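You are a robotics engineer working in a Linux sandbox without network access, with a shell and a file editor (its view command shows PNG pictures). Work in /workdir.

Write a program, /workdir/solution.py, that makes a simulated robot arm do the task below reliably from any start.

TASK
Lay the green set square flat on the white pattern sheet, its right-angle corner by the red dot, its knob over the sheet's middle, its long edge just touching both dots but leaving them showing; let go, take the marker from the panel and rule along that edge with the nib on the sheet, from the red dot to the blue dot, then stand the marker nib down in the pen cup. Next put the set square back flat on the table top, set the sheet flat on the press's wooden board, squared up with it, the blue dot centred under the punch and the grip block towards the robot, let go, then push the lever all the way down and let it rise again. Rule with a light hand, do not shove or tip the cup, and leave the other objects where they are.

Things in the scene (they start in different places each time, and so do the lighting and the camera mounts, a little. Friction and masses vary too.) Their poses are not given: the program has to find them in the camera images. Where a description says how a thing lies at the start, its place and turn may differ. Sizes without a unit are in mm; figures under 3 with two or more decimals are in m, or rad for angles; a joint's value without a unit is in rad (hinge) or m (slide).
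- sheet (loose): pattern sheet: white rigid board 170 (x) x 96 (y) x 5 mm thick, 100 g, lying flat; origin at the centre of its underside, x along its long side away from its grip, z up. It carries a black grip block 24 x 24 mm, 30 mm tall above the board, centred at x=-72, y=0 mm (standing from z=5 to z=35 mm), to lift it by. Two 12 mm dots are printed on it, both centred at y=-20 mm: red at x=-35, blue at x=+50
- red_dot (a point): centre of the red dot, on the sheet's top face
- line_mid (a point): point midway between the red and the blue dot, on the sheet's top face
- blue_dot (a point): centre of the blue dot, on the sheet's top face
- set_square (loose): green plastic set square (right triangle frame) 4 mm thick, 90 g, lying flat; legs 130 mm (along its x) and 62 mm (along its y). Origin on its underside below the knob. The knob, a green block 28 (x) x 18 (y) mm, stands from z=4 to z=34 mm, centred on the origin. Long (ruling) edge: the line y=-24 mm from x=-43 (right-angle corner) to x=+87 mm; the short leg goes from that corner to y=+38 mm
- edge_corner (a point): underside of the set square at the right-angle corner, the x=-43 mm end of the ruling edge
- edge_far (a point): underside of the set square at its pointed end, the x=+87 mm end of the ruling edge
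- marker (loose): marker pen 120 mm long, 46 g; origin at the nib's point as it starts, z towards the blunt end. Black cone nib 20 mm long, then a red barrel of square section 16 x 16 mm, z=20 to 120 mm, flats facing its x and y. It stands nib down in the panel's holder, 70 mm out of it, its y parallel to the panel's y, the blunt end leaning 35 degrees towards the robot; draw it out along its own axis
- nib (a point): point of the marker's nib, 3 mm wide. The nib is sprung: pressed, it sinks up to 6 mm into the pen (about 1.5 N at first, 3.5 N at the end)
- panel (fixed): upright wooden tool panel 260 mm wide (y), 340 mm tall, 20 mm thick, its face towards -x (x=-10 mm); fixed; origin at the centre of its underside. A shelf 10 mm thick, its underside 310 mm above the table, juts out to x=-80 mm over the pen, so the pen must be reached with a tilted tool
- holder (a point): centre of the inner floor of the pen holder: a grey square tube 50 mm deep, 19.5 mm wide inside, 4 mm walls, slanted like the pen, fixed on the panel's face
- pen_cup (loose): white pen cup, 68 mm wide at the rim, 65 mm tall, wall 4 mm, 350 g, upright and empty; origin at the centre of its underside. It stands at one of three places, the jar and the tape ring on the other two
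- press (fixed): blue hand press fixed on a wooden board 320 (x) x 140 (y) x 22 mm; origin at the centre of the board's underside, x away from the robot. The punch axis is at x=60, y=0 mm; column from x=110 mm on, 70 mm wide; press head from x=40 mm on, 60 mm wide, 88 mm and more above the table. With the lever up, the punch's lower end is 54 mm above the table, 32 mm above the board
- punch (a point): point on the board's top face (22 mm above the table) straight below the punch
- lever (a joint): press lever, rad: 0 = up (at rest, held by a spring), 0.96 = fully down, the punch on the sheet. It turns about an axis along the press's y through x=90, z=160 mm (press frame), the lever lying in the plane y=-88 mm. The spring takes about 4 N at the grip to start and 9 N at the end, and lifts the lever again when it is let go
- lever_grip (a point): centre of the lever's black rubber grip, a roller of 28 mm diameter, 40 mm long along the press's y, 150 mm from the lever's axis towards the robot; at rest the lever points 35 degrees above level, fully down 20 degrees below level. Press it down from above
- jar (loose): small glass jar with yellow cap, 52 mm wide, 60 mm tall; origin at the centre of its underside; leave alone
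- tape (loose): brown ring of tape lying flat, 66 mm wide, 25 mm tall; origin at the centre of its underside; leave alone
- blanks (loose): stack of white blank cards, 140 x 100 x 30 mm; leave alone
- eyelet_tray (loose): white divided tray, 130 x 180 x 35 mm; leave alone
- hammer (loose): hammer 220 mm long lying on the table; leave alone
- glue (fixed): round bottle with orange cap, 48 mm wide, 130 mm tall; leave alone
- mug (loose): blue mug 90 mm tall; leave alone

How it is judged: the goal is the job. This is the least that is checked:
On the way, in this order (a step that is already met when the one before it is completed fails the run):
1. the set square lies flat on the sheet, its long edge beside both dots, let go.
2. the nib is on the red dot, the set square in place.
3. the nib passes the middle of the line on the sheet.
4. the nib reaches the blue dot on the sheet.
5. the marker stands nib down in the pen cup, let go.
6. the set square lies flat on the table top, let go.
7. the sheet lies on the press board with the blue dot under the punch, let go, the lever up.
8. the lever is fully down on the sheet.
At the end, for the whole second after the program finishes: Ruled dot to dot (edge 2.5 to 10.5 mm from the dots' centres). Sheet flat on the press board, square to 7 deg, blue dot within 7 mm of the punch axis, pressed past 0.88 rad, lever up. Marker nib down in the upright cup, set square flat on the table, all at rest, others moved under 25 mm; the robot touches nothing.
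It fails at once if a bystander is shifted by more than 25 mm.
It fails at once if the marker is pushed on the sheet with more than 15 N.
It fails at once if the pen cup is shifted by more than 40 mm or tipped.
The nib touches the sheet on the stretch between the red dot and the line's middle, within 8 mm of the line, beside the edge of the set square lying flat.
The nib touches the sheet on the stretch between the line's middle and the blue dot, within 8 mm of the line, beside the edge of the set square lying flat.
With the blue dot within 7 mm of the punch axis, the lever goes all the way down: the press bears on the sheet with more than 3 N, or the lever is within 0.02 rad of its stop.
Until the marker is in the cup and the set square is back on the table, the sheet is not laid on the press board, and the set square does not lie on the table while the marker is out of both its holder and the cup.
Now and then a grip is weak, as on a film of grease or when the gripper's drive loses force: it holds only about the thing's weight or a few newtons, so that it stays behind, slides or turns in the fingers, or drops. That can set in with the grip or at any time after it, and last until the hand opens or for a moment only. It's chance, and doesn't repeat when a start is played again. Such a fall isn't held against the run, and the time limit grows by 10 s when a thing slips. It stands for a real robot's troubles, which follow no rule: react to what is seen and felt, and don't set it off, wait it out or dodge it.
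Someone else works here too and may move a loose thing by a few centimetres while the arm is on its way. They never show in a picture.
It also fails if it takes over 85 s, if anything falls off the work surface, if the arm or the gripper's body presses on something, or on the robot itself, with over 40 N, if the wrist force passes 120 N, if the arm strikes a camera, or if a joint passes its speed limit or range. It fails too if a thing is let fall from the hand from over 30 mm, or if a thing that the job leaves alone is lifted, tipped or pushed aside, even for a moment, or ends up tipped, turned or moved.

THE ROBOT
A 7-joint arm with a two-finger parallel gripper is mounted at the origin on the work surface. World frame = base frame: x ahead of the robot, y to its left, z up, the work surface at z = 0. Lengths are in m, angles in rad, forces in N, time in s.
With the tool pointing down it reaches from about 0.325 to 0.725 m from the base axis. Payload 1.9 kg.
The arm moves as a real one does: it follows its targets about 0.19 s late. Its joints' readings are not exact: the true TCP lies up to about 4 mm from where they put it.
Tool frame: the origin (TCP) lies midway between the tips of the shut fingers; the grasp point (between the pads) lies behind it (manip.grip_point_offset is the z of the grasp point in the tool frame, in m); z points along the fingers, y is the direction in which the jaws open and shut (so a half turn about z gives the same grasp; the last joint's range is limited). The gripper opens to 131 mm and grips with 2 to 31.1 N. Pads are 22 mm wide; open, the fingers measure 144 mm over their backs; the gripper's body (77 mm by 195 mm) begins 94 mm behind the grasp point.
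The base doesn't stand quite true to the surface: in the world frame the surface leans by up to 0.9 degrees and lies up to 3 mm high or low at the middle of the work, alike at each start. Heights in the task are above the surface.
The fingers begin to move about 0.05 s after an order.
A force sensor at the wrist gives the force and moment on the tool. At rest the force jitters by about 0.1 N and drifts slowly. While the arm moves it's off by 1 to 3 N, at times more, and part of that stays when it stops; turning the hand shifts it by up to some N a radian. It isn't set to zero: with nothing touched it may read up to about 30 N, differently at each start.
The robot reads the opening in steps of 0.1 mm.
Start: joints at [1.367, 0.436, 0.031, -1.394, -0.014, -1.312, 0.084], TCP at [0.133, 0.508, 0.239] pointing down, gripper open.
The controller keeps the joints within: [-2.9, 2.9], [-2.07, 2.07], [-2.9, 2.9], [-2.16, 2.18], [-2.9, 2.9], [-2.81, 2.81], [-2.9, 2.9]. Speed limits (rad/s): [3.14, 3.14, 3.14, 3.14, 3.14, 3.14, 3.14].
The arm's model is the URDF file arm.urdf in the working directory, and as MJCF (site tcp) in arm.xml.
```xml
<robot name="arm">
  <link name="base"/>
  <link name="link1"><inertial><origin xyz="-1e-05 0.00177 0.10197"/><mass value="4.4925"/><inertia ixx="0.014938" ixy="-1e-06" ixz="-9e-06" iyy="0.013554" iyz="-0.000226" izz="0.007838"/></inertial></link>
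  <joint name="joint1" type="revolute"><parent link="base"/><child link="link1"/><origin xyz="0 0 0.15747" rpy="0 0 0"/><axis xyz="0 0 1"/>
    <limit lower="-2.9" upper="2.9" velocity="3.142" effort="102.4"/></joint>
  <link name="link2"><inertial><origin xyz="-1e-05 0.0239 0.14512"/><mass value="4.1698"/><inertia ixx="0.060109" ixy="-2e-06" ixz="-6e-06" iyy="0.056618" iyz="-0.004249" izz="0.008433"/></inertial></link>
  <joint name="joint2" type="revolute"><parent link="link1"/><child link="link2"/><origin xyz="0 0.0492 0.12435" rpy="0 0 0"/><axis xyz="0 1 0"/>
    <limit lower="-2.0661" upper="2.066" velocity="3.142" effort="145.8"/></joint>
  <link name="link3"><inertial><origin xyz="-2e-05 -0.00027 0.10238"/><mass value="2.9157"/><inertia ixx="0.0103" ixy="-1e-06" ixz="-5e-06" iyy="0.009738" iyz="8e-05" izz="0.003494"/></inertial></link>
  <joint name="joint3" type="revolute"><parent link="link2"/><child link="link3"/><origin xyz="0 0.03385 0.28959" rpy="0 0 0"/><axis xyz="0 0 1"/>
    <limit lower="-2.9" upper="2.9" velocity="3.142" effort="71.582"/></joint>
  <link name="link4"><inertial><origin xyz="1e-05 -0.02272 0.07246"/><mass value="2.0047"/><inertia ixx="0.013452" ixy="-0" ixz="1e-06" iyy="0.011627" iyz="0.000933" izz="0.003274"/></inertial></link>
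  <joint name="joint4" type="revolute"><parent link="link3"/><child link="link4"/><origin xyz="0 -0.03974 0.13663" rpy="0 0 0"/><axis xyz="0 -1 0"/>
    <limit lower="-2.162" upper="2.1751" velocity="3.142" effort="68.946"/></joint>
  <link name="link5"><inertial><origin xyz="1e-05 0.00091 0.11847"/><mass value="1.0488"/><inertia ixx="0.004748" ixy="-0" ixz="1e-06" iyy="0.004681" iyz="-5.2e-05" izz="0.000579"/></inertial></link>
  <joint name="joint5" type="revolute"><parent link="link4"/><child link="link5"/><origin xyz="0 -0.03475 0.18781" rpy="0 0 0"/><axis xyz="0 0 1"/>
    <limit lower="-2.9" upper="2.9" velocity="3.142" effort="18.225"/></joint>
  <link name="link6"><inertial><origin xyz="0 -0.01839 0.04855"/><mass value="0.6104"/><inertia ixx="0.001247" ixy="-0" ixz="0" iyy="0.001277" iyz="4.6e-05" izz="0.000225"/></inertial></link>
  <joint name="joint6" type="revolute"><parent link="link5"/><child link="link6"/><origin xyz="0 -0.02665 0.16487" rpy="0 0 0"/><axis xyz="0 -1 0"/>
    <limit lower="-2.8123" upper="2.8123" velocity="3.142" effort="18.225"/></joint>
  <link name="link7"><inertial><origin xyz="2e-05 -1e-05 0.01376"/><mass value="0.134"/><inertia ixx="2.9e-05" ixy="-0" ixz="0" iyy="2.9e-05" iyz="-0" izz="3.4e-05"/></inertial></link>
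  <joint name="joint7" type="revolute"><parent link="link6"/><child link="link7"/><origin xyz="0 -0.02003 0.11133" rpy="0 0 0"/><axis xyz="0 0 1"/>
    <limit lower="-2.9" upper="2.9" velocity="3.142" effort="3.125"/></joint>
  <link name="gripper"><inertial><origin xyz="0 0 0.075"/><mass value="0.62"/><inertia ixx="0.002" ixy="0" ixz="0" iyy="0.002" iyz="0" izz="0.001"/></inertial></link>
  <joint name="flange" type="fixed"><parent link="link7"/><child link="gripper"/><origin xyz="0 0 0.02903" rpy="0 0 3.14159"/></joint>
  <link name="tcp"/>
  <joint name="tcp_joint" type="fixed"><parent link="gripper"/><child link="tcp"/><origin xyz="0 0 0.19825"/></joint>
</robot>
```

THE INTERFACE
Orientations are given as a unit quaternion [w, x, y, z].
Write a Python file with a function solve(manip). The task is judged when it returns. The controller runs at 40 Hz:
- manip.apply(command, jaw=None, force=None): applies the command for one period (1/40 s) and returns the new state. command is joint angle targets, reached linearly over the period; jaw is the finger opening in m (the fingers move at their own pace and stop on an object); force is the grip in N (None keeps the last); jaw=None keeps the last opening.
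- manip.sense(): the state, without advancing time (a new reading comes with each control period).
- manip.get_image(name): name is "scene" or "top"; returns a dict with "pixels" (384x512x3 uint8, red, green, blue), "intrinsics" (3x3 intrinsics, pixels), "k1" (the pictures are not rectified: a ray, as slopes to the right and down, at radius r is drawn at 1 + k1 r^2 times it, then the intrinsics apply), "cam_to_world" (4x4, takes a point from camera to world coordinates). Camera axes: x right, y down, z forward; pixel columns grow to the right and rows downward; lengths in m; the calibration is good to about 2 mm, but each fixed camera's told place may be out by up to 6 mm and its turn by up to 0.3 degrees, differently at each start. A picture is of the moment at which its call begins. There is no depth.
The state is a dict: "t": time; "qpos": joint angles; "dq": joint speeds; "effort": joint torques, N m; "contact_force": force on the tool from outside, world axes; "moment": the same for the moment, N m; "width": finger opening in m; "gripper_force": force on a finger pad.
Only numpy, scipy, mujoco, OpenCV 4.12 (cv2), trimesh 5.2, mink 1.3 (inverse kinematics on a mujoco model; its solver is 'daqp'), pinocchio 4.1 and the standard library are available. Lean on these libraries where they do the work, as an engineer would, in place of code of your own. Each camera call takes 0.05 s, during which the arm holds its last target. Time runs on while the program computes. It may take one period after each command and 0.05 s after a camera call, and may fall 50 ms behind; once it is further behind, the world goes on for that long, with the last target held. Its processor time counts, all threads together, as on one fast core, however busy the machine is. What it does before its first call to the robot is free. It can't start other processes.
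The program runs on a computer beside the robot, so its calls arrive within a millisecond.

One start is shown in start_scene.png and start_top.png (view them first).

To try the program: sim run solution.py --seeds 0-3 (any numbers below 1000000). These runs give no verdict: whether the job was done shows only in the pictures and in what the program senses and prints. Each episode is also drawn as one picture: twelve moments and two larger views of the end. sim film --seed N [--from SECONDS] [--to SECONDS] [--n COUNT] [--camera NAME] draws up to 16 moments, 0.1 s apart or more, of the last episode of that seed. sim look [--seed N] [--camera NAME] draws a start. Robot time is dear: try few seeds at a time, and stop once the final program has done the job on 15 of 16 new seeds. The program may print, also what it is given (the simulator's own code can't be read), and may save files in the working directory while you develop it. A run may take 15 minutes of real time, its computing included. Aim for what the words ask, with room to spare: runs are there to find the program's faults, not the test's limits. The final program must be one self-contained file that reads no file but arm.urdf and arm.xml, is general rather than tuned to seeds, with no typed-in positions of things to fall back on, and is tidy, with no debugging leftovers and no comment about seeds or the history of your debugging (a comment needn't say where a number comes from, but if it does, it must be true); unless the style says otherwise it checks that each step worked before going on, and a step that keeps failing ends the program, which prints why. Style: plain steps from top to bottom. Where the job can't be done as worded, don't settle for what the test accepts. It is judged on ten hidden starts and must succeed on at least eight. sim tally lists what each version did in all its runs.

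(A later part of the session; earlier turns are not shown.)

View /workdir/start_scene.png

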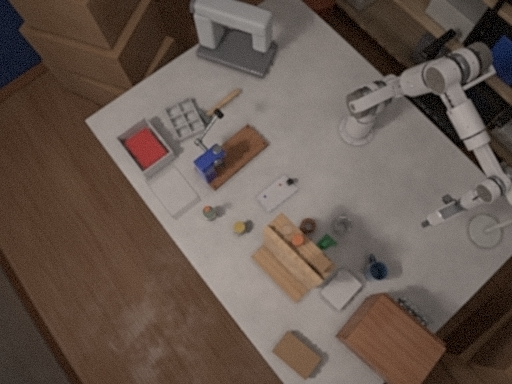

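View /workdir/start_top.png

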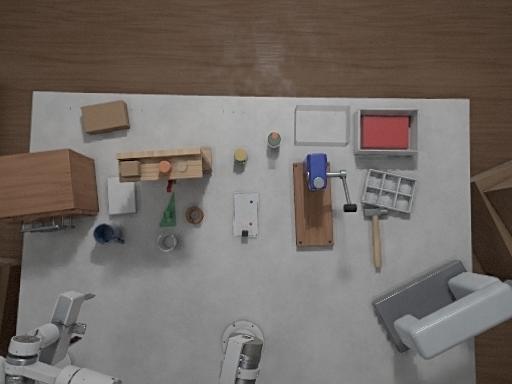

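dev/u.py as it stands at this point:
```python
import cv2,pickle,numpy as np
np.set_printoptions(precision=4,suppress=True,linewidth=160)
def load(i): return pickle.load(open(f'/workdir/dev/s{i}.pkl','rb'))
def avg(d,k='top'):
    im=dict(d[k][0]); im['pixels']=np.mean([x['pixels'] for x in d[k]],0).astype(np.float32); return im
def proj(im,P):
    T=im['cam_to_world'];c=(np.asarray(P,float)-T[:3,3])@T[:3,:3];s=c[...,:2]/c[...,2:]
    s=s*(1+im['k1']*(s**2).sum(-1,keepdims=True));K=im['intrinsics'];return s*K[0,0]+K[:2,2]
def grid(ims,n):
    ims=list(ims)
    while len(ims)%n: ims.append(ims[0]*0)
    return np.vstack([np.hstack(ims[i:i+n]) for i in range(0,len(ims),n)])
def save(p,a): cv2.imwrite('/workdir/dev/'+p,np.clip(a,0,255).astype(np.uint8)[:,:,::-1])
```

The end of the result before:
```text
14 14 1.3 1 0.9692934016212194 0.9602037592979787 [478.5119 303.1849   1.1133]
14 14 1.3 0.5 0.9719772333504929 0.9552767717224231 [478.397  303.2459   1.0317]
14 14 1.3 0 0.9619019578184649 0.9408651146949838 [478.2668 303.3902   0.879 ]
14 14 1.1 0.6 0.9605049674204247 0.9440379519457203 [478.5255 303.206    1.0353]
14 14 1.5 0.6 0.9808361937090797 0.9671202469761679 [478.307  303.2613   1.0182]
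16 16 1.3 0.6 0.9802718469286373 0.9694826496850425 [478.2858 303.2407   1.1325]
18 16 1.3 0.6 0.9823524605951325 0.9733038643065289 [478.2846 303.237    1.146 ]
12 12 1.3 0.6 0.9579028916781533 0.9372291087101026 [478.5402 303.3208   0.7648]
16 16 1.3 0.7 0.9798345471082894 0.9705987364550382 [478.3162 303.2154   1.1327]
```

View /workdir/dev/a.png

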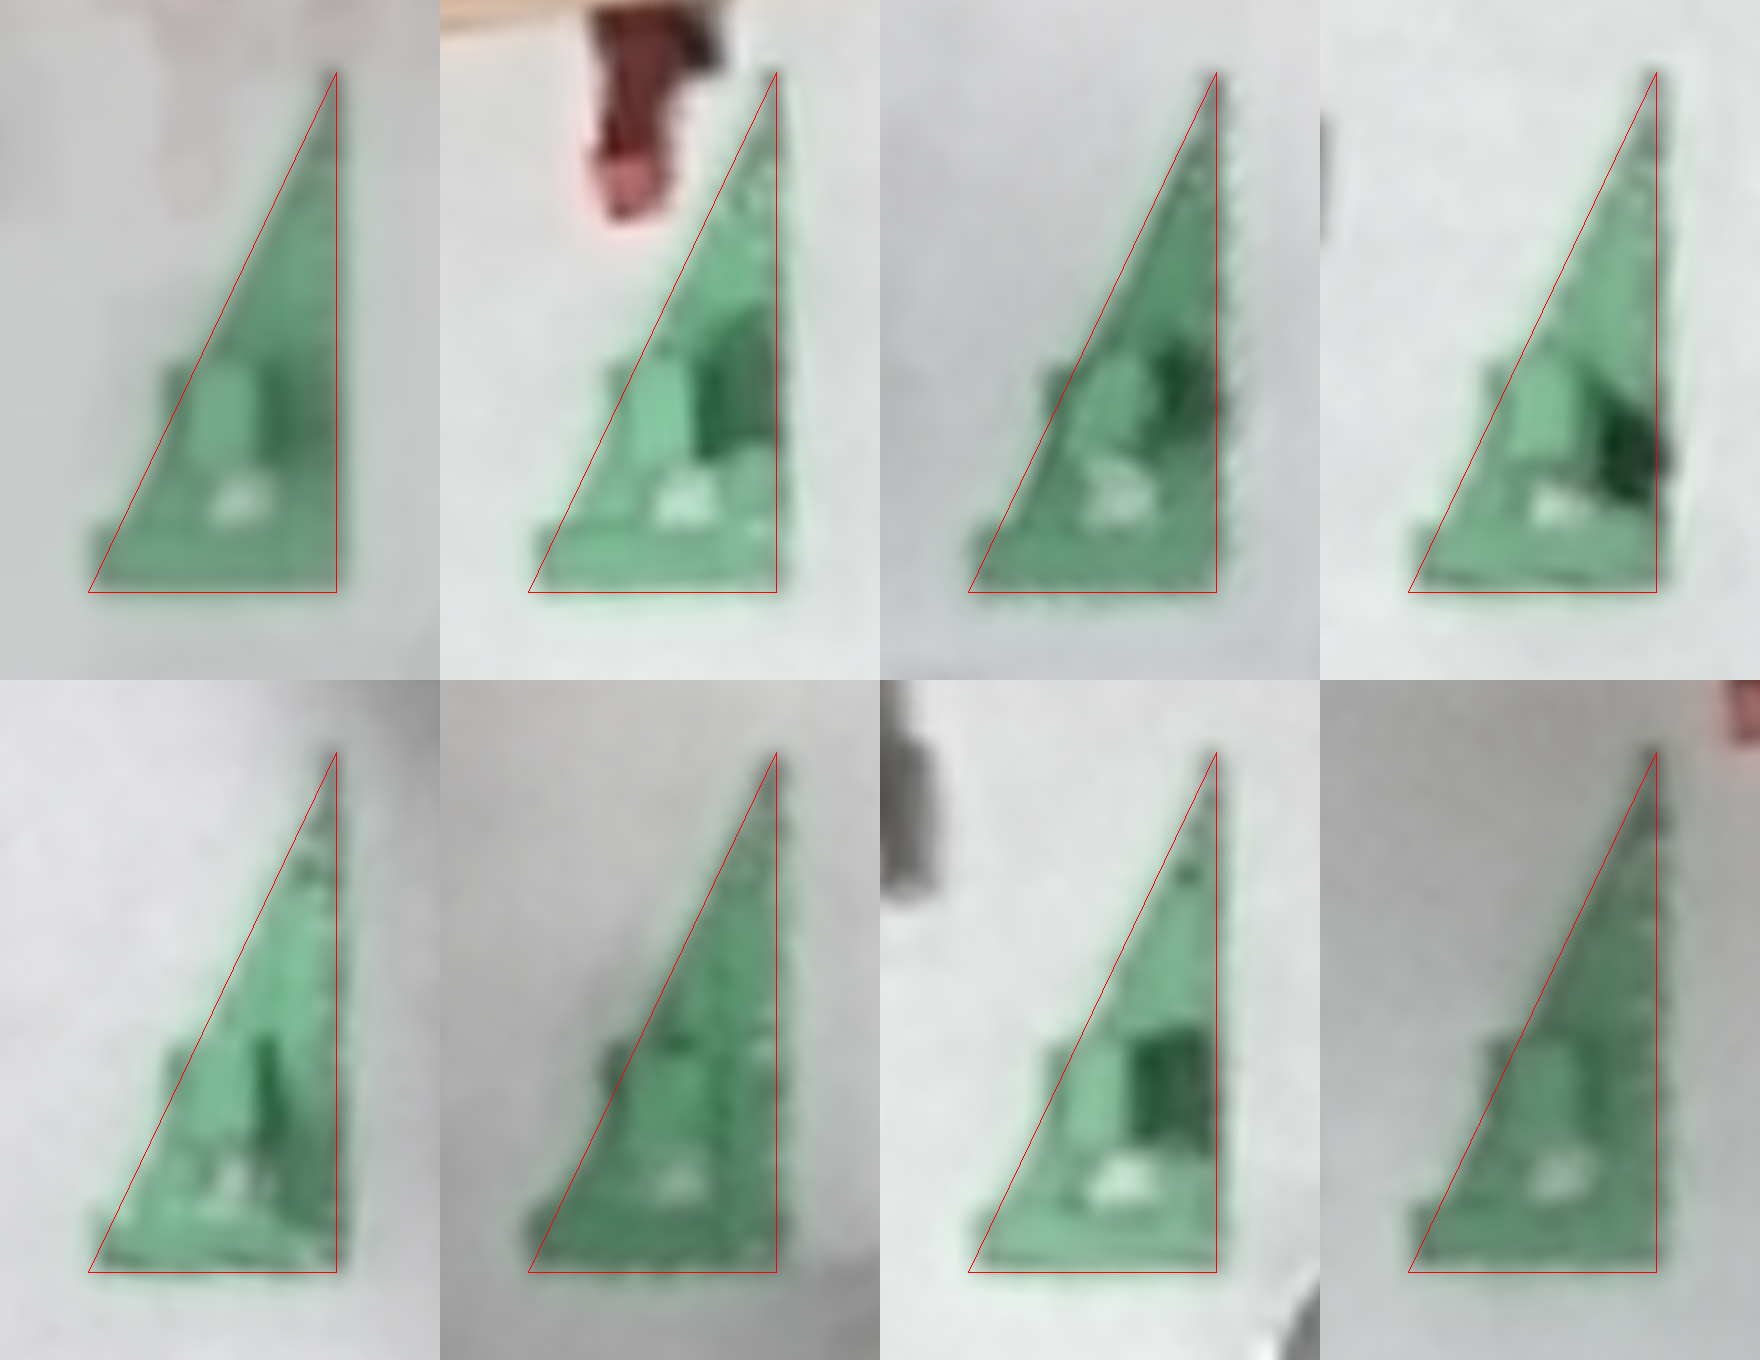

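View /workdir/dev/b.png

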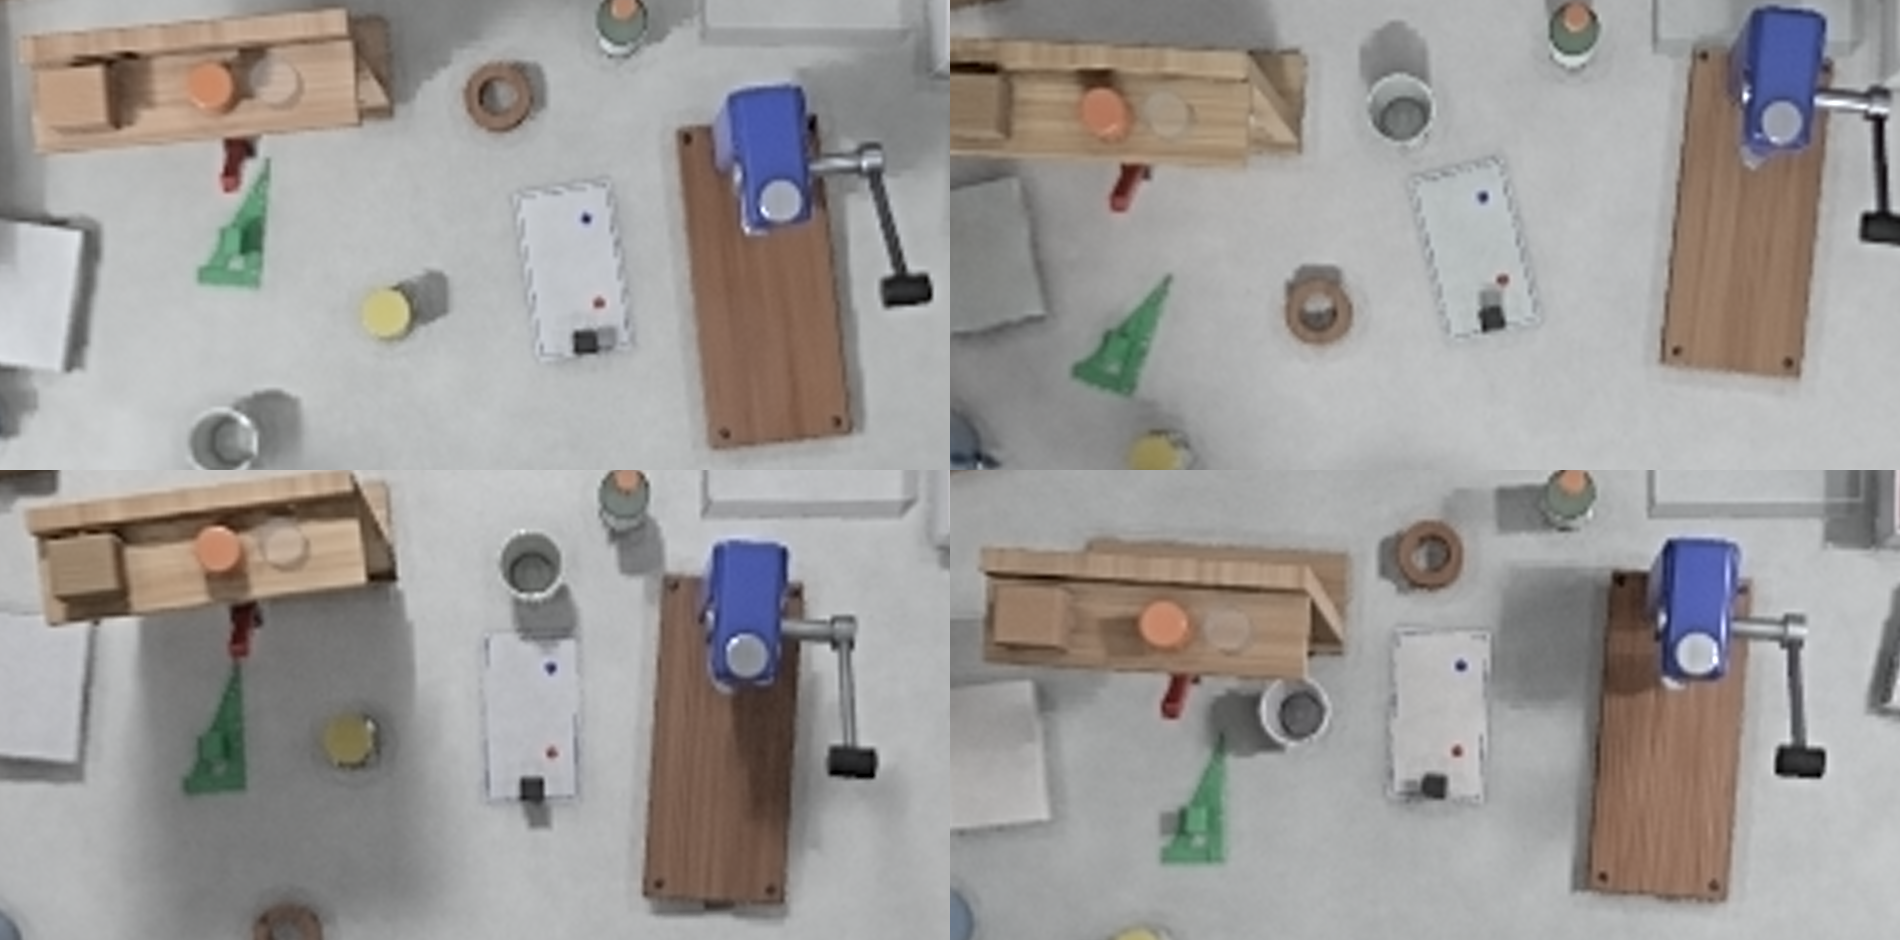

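```bash
cd /workdir/dev; cat > p1.py <<'E'
"""Rule a line along a set square on a pattern sheet, then punch the sheet in a hand press.

The job is in solve(), at the end. Above it: the shapes of the things, the camera work, the
arm's movements, and one function for each step. Poses are 4x4 matrices in the world frame.
"""
import itertools

import cv2
import mink
import mujoco
import numpy as np
from scipy.optimize import least_squares
from scipy.spatial.transform import Rotation

cv2.setNumThreads(1)

MM = 1e-3
PERIOD = 1 / 40


class Failed(Exception):
    """A step did not work; the message says why."""


# ---------------------------------------------------------------- geometry

def pose(x=0.0, y=0.0, z=0.0, yaw=0.0, pitch=0.0, roll=0.0):
    T = np.eye(4)
    T[:3, :3] = Rotation.from_euler("ZYX", [yaw, pitch, roll]).as_matrix()
    T[:3, 3] = x, y, z
    return T


def shifted(T, x=0.0, y=0.0, z=0.0):
    """The pose T moved along the world axes."""
    return pose(x, y, z) @ T


def place(T, points):
    return np.asarray(points, float) @ T[:3, :3].T + T[:3, 3]


def relative(A, B):
    """The pose B in the frame A."""
    return np.linalg.solve(A, B)


def yaw_of(T):
    return np.arctan2(-T[0, 1], T[1, 1])


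def gap(A, B, points):
    """How far the points of a thing move, at most, between its poses A and B."""
    return np.linalg.norm(place(A, points) - place(B, points), axis=-1).max()


def box(x, y, z):
    """Corners of a box, from its ranges in mm."""
    return np.array(list(itertools.product(x, y, z))) * MM


def prism(outline, z):
    return np.array([(x, y, h) for x, y in outline for h in z]) * MM


def edges(z, *segments):
    """Points and outward normals along level edges (x0, y0, x1, y1 in mm, anticlockwise)."""
    points, normals = [], []
    for x0, y0, x1, y1 in segments:
        length = np.hypot(x1 - x0, y1 - y0)
        count = int(length / 3) + 2
        points += list(np.linspace((x0, y0, z), (x1, y1, z), count) * MM)
        normals += [((y1 - y0) / length, (x0 - x1) / length, 0)] * count
    return np.array(points), np.array(normals)


# ---------------------------------------------------------------- the things, each in its own frame

SHEET_TOP = 5 * MM
RED_DOT = np.array([-35, -20, 5]) * MM
BLUE_DOT = np.array([50, -20, 5]) * MM
BLOCK_TOP = np.array([-72, 0, 35]) * MM
SHEET_MARKS = np.array([RED_DOT, BLUE_DOT, BLOCK_TOP])
SHEET_EDGES = edges(5, (-80, -48, 10, -48), (40, 48, -80, 48), (-85, 44, -85, 22), (-85, -26, -85, -44))

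SQUARE_PARTS = [prism([(-43, -24), (87, -24), (53, -8), (-43, -8)], (0, 4)),
                prism([(-43, 38), (87, -24), (50, -24), (-43, 20)], (0, 4)),
                prism([(-14, -24), (87, -24), (-14, 24)], (0, 4)),
                box((-43, -27), (-24, 38), (0, 4)),
                box((-14, 14), (-9, 9), (4, 34))]
SQUARE_EDGES = edges(2, (-39, -24, 70, -24), (70, -15.9, 24, 6), (-43, 34, -43, -20))
SQUARE_CORNERS = prism([(-43, -24), (87, -24), (-43, 38)], (0,))

MARKER_LENGTH = 120 * MM
MARKER_ENDS = box((0,), (0,), (0, 120))
BARREL = box((-8, 8), (-8, 8), (20, 120))
MARKER_LEAN = np.radians(35)
MARKER_END_HEIGHT = 0.23

SHELF_TOP = 320 * MM
SHELF_EDGES = edges(315, (-80, 125, -80, 25), (-80, -45, -80, -125), (-15, 130, -75, 130))

BOARD_TOP = 22 * MM
BOARD_EDGES = edges(20, (-150, -70, 20, -70), (100, 70, -150, 70), (-160, 50, -160, -50))

CUP_HEIGHT = 65 * MM
CUP_RIM = 32 * MM


# ---------------------------------------------------------------- camera work

class View:
    """One picture, balanced on the grey table, with its camera's geometry."""

    COLOUR_BLUR = 1.5  # px; the cameras blur colour more than brightness
    GREEN, RED, BLUE, WARM = (-0.7, 1, -0.3), (1, -1.6, 0.6), (-0.5, -0.5, 1), (1, 0, -1)
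    AREA = (0.2, 0.85, -0.5, 0.55)  # x and y ranges that are searched: what the arm can reach

    def __init__(self, image, shift=(0, 0, 0)):
        self.K, self.k1 = image["intrinsics"], image["k1"]
        self.camera = shifted(image["cam_to_world"], *shift)
        table = image["pixels"][120:290:5, 120:400:5].reshape(-1, 3)
        self.rgb = cv2.transform(image["pixels"].astype(np.float32), np.diag(1 / np.median(table, axis=0)))
        self.light = cv2.cvtColor(self.rgb, cv2.COLOR_RGB2GRAY)
        self.shade = (cv2.GaussianBlur(self.light, (0, 0), self.COLOUR_BLUR) + 0.02) ** 0.7
        self.hidden = np.zeros(self.light.shape, np.float32)

    def tint(self, colour):
        """How strongly each pixel shows a colour; zero for greys, lit or in shadow."""
        return cv2.transform(self.rgb, np.array([colour], float)) / self.shade

    def pixel(self, points):
        local = (np.asarray(points, float) - self.camera[:3, 3]) @ self.camera[:3, :3]
        ray = local[..., :2] / local[..., 2:]
        drawn = ray * (1 + self.k1 * (ray ** 2).sum(-1, keepdims=True))
        return drawn * np.diag(self.K)[:2] + self.K[:2, 2]

    def point(self, pixels, z):
        """Where the rays through pixels meet the height z."""
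        ray = drawn = (np.asarray(pixels, float) - self.K[:2, 2]) / np.diag(self.K)[:2]
        for _ in range(4):
            ray = drawn / (1 + self.k1 * (ray ** 2).sum(-1, keepdims=True))
        ray = np.concatenate([ray, np.ones_like(ray[..., :1])], -1) @ self.camera[:3, :3].T
        return self.camera[:3, 3] + ray * (z - self.camera[2, 3]) / ray[..., 2:]

    def sample(self, image, points):
        shape = np.shape(points)[:-1]
        pixels = self.pixel(points).astype(np.float32).reshape(-1, (shape or (1,))[-1], 2)
        return cv2.remap(image, pixels, None, cv2.INTER_CUBIC).reshape(shape)

    def hide(self, points):
        """Note that the convex body with these corners blocks the view."""
        hull = cv2.convexHull(self.pixel(points).round().astype(np.int32))
        cv2.fillConvexPoly(self.hidden, hull, 1.0)

    def sees(self, points):
        return self.sample(self.hidden, points) < 0.1

    def plane(self, z, step):
        """A grid of world points at the height z over the searched area."""
        x0, x1, y0, y1 = self.AREA
        x, y = np.meshgrid(np.arange(x0, x1, step), np.arange(y0, y1, step), indexing="ij")
        return np.dstack([x, y, np.full_like(x, z)])

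    def blobs(self, mask, z, smallest, largest):
        """The mask's patches in the searched area, largest first, as world points at the height z."""
        _, labels, stats, centres = cv2.connectedComponentsWithStats(mask.astype(np.uint8))
        areas = stats[:, cv2.CC_STAT_AREA]
        x0, x1, y0, y1 = self.AREA
        found = []
        for k in np.argsort(-areas):
            if k > 0 and smallest <= areas[k] <= largest:
                x, y, _ = self.point(centres[k], z)
                if x0 < x < x1 and y0 < y < y1:
                    u, v, width, height, _ = stats[k]
                    pixels = np.argwhere(labels[v:v + height, u:u + width] == k)[:, ::-1] + (u, v)
                    found.append(self.point(pixels, z))
        return found

    def mismatch(self, colour, parts, near):
        """A function of a pose: the share of the colour around near that the parts leave unexplained."""
        corners = self.pixel(near)
        u0, v0 = np.maximum(corners.min(0) - 6, 0).astype(int)
        u1, v1 = np.minimum(corners.max(0) + 7, self.light.shape[::-1]).astype(int)
        grid = np.dstack(np.meshgrid(np.arange(u0, u1), np.arange(v0, v1))).reshape(-1, 2).T.astype(np.float32)
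        visible = 1 - self.hidden[v0:v1, u0:u1]
        seen = (np.maximum(self.tint(colour)[v0:v1, u0:u1], 0) * visible).ravel().astype(float)
        seen /= np.linalg.norm(seen) + 1e-9

        def residual(T):
            cover = 0
            for part in parts:
                hull = cv2.convexHull(self.pixel(place(T, part)).astype(np.float32))[:, 0]
                side = np.roll(hull, -1, 0) - hull
                normal = side[:, ::-1] * (1, -1) / (np.hypot(*side.T)[:, None] + 1e-9)
                outside = (normal @ grid - (normal * hull).sum(1)[:, None]).max(0)
                cover = np.maximum(cover, np.clip(0.5 - outside, 0, 1))
            drawn = (cv2.GaussianBlur(cover.reshape(visible.shape), (0, 0), self.COLOUR_BLUR) * visible).ravel()
            return drawn * (drawn @ seen) / (drawn @ drawn + 1e-9) - seen

        return residual

    def snap(self, image, outline, T, reaches, contrast):
        """Slide and turn T until its outline lies where the image falls most steeply outwards.

        Returns the pose and the share of the visible outline that found an edge.
        """
        points, normals = outline
        lever = points[:, 0] * normals[:, 1] - points[:, 1] * normals[:, 0]
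        effect = np.column_stack([normals[:, :2], lever / 0.05])
        for reach in reaches:
            steps = np.arange(-reach - 1, reach + 1.1, 0.5) * MM
            rays = place(T, points[:, None] + steps[:, None] * normals[:, None])
            profile = self.sample(image, rays)
            fall = profile[:, :-4] - profile[:, 4:]
            crest = np.maximum(fall - 0.6 * fall.max(1, keepdims=True), 0) + 1e-12
            offset = crest @ steps[2:-2] / crest.sum(1)
            visible = self.sees(rays).all(1)
            weight = usable = visible * (fall.max(1) > contrast) * 1.0
            for _ in range(6):
                move = np.linalg.solve(effect.T * weight @ effect + 0.05 * np.eye(3), effect.T * weight @ offset)
                miss = offset - effect @ move
                weight = usable / (1 + (miss / (1.2 * MM)) ** 2)
            T = T @ pose(move[0], move[1], yaw=move[2] / 0.05)
        return T, (usable * (abs(miss) < 2.5 * MM)).sum() / max(visible.sum(), 1)


def fit(residual, count):
    """Least squares from zero over count parameters of about a millimetre's effect each."""
    def slopes(x):
        here = residual(x)
        return np.column_stack([(residual(x + step) - here) / 0.2 for step in 0.2 * np.eye(count)])

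    return least_squares(residual, np.zeros(count), slopes, x_scale=10.0, ftol=2e-3, max_nfev=12).x


def long_axis(points):
    """Centre and heading of a patch of points."""
    centre = points.mean(0)
    axis = np.linalg.svd(points - centre, full_matrices=False)[2][0]
    return centre, np.arctan2(axis[1], axis[0])


def find_wood(view, name, x_range, half_width, z, outline):
    """Pose on the table of a fixture that shows a wooden rectangle (mm) at the height z."""
    warm = view.tint(View.WARM)
    grid = view.plane(z, 6 * MM)
    wood = (view.sample(warm, grid) > 0.16).astype(np.float32)
    u, v = np.mgrid[-35:36, -35:36] * 6.0
    best = (-np.inf, None)
    for yaw in np.radians(np.arange(-24, 25, 4)):
        x, y = u * np.cos(yaw) + v * np.sin(yaw), v * np.cos(yaw) - u * np.sin(yaw)
        outside = np.maximum.reduce([x_range[0] - x, x - x_range[1], abs(y) - half_width])
        inside, around = outside < 0, (outside > 0) & (outside < 24) & (x < x_range[1] - 30)
        score = cv2.filter2D(wood, -1, inside / inside.sum() - around / around.sum())
        if score.max() > best[0]:
            best = score.max(), pose(*grid.reshape(-1, 3)[score.argmax(), :2], yaw=yaw)
    T, support = view.snap(warm, outline, best[1], (24, 10, 10), 0.015)
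    if best[0] < 0.45 or support < 0.5:
        raise Failed(f"the {name} is not to be seen")
    return T


def find_square(view, z, guess=None):
    """Pose of the set square lying level at the height z."""
    if guess is None:
        green = (view.tint(View.GREEN) > 0.1) & (view.rgb[..., 1] > 1.08 * view.rgb[..., 2])
        patches = view.blobs(green, z + 4 * MM, 60, 900)
        if not patches:
            raise Failed("the set square is not to be seen")
        centre, heading = long_axis(patches[0])
        residual = view.mismatch(View.GREEN, SQUARE_PARTS, patches[0])
        guess = min((pose(*centre[:2], z, heading + 0.25 + turn) for turn in (0, np.pi)),
                    key=lambda T: np.linalg.norm(residual(T)))
    residual = view.mismatch(View.GREEN, SQUARE_PARTS, place(guess, SQUARE_CORNERS))

    def moved(p):
        return guess @ pose(p[0] * MM, p[1] * MM, yaw=p[2] / 50)

    T = moved(fit(lambda p: residual(moved(p)), 3))
    if np.sum(residual(T) ** 2) > 0.3:
        raise Failed("the set square's outline is not to be made out")
    return view.snap(-np.log(view.light + 0.05), SQUARE_EDGES, T, (6, 4), 0.04)[0]


def spot_centre(view, point, radius):
    """Centre of the dark spot of this radius near point."""
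    steps = np.arange(-radius - 4 * MM, radius + 4.1 * MM, MM)
    x, y = np.meshgrid(steps, steps)
    disc = np.dstack([x, y, 0 * x])[np.hypot(x, y) < radius + 3.5 * MM]
    for _ in range(4):
        light = view.sample(view.light, point + disc)
        dark, bright = np.percentile(light, (15, 85))
        weight = np.clip((0.7 * bright + 0.3 * dark - light) / (0.5 * (bright - dark) + 1e-6), 0, 1) + 1e-9
        point = point + weight @ disc / weight.sum()
    return point


def sheet_marks(view):
    """Images that peak on the sheet's red dot, blue dot and grip block; 1 is a clear sighting."""
    def spots(image, size):
        return cv2.morphologyEx(image, cv2.MORPH_TOPHAT, np.ones((size, size), np.uint8))

    dark = -np.log(cv2.blur(view.light, (2, 2), anchor=(0, 0)) + 0.05)
    speck = np.minimum(cv2.dilate(spots(dark, 5), None) / 0.2, 1)
    block = cv2.blur(spots(-np.log(view.light + 0.05), 13), (5, 5))
    return (spots(view.tint(View.RED), 7) * speck / 0.1 * (view.tint(View.RED) > 0.02),
            spots(view.tint(View.BLUE), 7) * speck / 0.1 * (view.tint(View.BLUE) > 0.04),
            block / 0.9)


def align(model, seen, z):
    """The level pose at the height z that lays the model's points on the seen ones."""
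    a, b = (p[:, 0] + 1j * p[:, 1] for p in (model, seen))
    yaw = np.angle(np.vdot(a - a.mean(), b - b.mean()))
    origin = b.mean() - a.mean() * np.exp(1j * yaw)
    return pose(origin.real, origin.imag, z, yaw)


def find_sheet(view, z):
    """Pose of the sheet lying level at the height z, from at least two of its dots and block."""
    marks = sheet_marks(view)
    sightings = [[patch.mean(0) for patch in view.blobs(image > 0.7, z + mark[2], 1, 70)]
                 for image, mark in zip(marks, SHEET_MARKS)]
    best, strength = None, np.zeros(3)
    for i, j in itertools.combinations(range(3), 2):
        model = SHEET_MARKS[[i, j]]
        spacing = np.linalg.norm((model[0] - model[1])[:2])
        for a, b in itertools.product(sightings[i], sightings[j]):
            if abs(np.linalg.norm((a - b)[:2]) - spacing) < 7 * MM:
                T = align(model, np.array([a, b]), z)
                shown = np.array([min(view.sample(image, p), 1) * view.sees(p)
                                  for image, p in zip(marks, place(T, SHEET_MARKS))])
                if shown.sum() > strength.sum():
                    best, strength = T, shown
    clear = strength > 0.6
    if clear.sum() < 2:
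        raise Failed("the sheet is not to be seen")
    centres = np.array([spot_centre(view, p, radius * MM) for p, radius in zip(place(best, SHEET_MARKS), (6, 6, 16))])
    return align(SHEET_MARKS[clear], centres[clear], z)


def find_cup(view, near=None):
    """Pose of the pen cup: a bright, colourless rim around a darker inside."""
    step, margin = 2 * MM, 21
    grid = view.plane(CUP_HEIGHT, step)
    light = view.sample(np.log(view.light + 0.05), grid)
    grey = view.sample(abs(view.tint(View.WARM)) + abs(view.tint(View.GREEN)) + view.hidden, grid) < 0.15

    def around(image, radius, angle):
        i, j = (margin + round(radius / step * f(angle)) for f in (np.cos, np.sin))
        return image[i:len(image) - 2 * margin + i, j:image.shape[1] - 2 * margin + j]

    score = 0
    angles = np.linspace(0, 2 * np.pi, 32, endpoint=False)
    for angle in angles:
        rim, inner, outer, floor = (around(light, CUP_RIM + d * MM, angle) for d in (0, -6, 6, -20))
        score = score + around(grey, CUP_RIM, angle) * around(grey, 12 * MM, angle) * (
            np.clip(rim - inner, -0.1, 0.1) + np.clip(rim - outer, -0.1, 0.1) + np.clip(rim - floor, -0.1, 0.1))
    score = cv2.GaussianBlur(score / (0.3 * len(angles)), (0, 0), 0.7)
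    centres = around(grid, 0, 0)
    if near is not None:
        score = score * (np.linalg.norm(centres[..., :2] - near[:2, 3], axis=-1) < 0.08)
    find_cup.dbg = score.max(), (score * (np.linalg.norm(centres - centres.reshape(-1, 3)[score.argmax()], axis=-1) > .02)).max()
    if score.max() < 0.45:
        raise Failed("the pen cup is not to be seen")
    return pose(*centres.reshape(-1, 3)[score.argmax(), :2])


def find_marker_in_holder(view, panel):
    """Pose of the marker from the part of it that shows in front of the shelf."""
    patches = [p for p in view.blobs((view.tint(View.RED) > 0.15) & (view.hidden == 0), MARKER_END_HEIGHT, 15, 300)
               if np.linalg.norm((p.mean(0) - place(panel, (-0.1, 0, 0)))[:2]) < 0.06]
    if not patches:
        raise Failed("the marker is not in its holder")
    patch = patches[0]
    depth = patch @ panel[:3, 0]
    end = patch[depth < depth.min() + 14 * MM].mean(0)

    def moved(p):
        return (pose(*end, yaw_of(panel)) @ pose(p[0] * MM, p[1] * MM, pitch=-MARKER_LEAN)
                @ pose(z=-MARKER_LENGTH))

    residual = view.mismatch(View.RED, [BARREL], patch)
    T = moved(fit(lambda p: residual(moved(p)), 2))
    find_marker_in_holder.dbg = np.sum(residual(T) ** 2)
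    return T
E
cat > t2.py <<'E'
from u import *; from p1 import *
import time
def ortho(V,img,T,xr,yr,z,st=.5):
    X,Y=np.meshgrid(np.arange(xr[1],xr[0],-st),np.arange(yr[1],yr[0],-st),indexing='ij')
    return cv2.remap(img,V.pixel(place(T,np.stack([X,Y,0*X+z],-1)*MM)).astype(np.float32),None,cv2.INTER_CUBIC)
f=lambda T:'(%.1f %.1f %.1f)'%(T[0,3]*1e3,T[1,3]*1e3,np.degrees(yaw_of(T)))
if __name__=='__main__':
  O=[];M=[]
  for i in range(14):
    im=load(i)['top'][0];t=[time.time()];V=View(im);t.append(time.time())
    pa=find_wood(V,'panel',(-80,14),130,SHELF_TOP,SHELF_EDGES);t.append(time.time())
    pr=find_wood(V,'press',(-160,160),70,BOARD_TOP,BOARD_EDGES)
    V.hide(place(pa,box((-86,14),(-134,134),(310,340))));t.append(time.time())
    sq=find_square(V,0);t.append(time.time());sh=find_sheet(V,0);t.append(time.time());cu=find_cup(V);t.append(time.time());mk=find_marker_in_holder(V,pa);t.append(time.time())
    c=np.array([spot_centre(V, p, radius * MM) for p, radius in zip(place(sh, SHEET_MARKS), (6, 6, 16))])
    e=place(relative(pa,mk),[0,0,.12]); ray=place(np.linalg.inv(pa),V.camera[:3,3])-e
    print(i,f(pa),f(pr),f(sq),f(sh),f(cu),np.round(find_cup.dbg,2),'\n    mk',e*1e3,ray[:2]/ray[2],round(find_marker_in_holder.dbg,3),'dots',((place(np.linalg.inv(sh),c)-SHEET_MARKS)[:,:2].ravel()*1e3).round(1))
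    o=cv2.resize(im['pixels'],None,fx=4,fy=4,interpolation=cv2.INTER_CUBIC)
    an=np.linspace(0,6.28,20)
    for P in(place(pa,SHELF_EDGES[0]),place(pr,BOARD_EDGES[0]),place(sq,SQUARE_EDGES[0]),place(sh,SHEET_EDGES[0]),place(mk,BARREL),place(cu,np.c_[.032*np.cos(an),.032*np.sin(an),an*0+.065])):
        for u,v in V.pixel(P): o[int(v*4+2),int(u*4+2)]=(255,255,0)
    O.append(o[480:1080,420:1380]); M.append(ortho(V,V.rgb,pa,(-140,-60),(-40,40),230,.3)*230)
  print(np.diff(t))
  save('a.png',grid([O[k] for k in(0,3,5,6,8,12)],2)); save('b.png',grid(M,7))
E
OMP_NUM_THREADS=1 python3 t2.py
```

View /workdir/dev/a.png

View /workdir/dev/b.png

```text
Traceback (most recent call last):
  File "/workdir/dev/t2.py", line 14, in <module>
    sq=find_square(V,0);t.append(time.time());sh=find_sheet(V,0);t.append(time.time());cu=find_cup(V);t.append(time.time());mk=find_marker_in_holder(V,pa);t.append(time.time())
                                                                                                                               ~~~~~~~~~~~~~~~~~~~~~^^^^^^
  File "/workdir/dev/p1.py", line 375, in find_marker_in_holder
    raise Failed("the marker is not in its holder")
p1.Failed: the marker is not in its holder
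```

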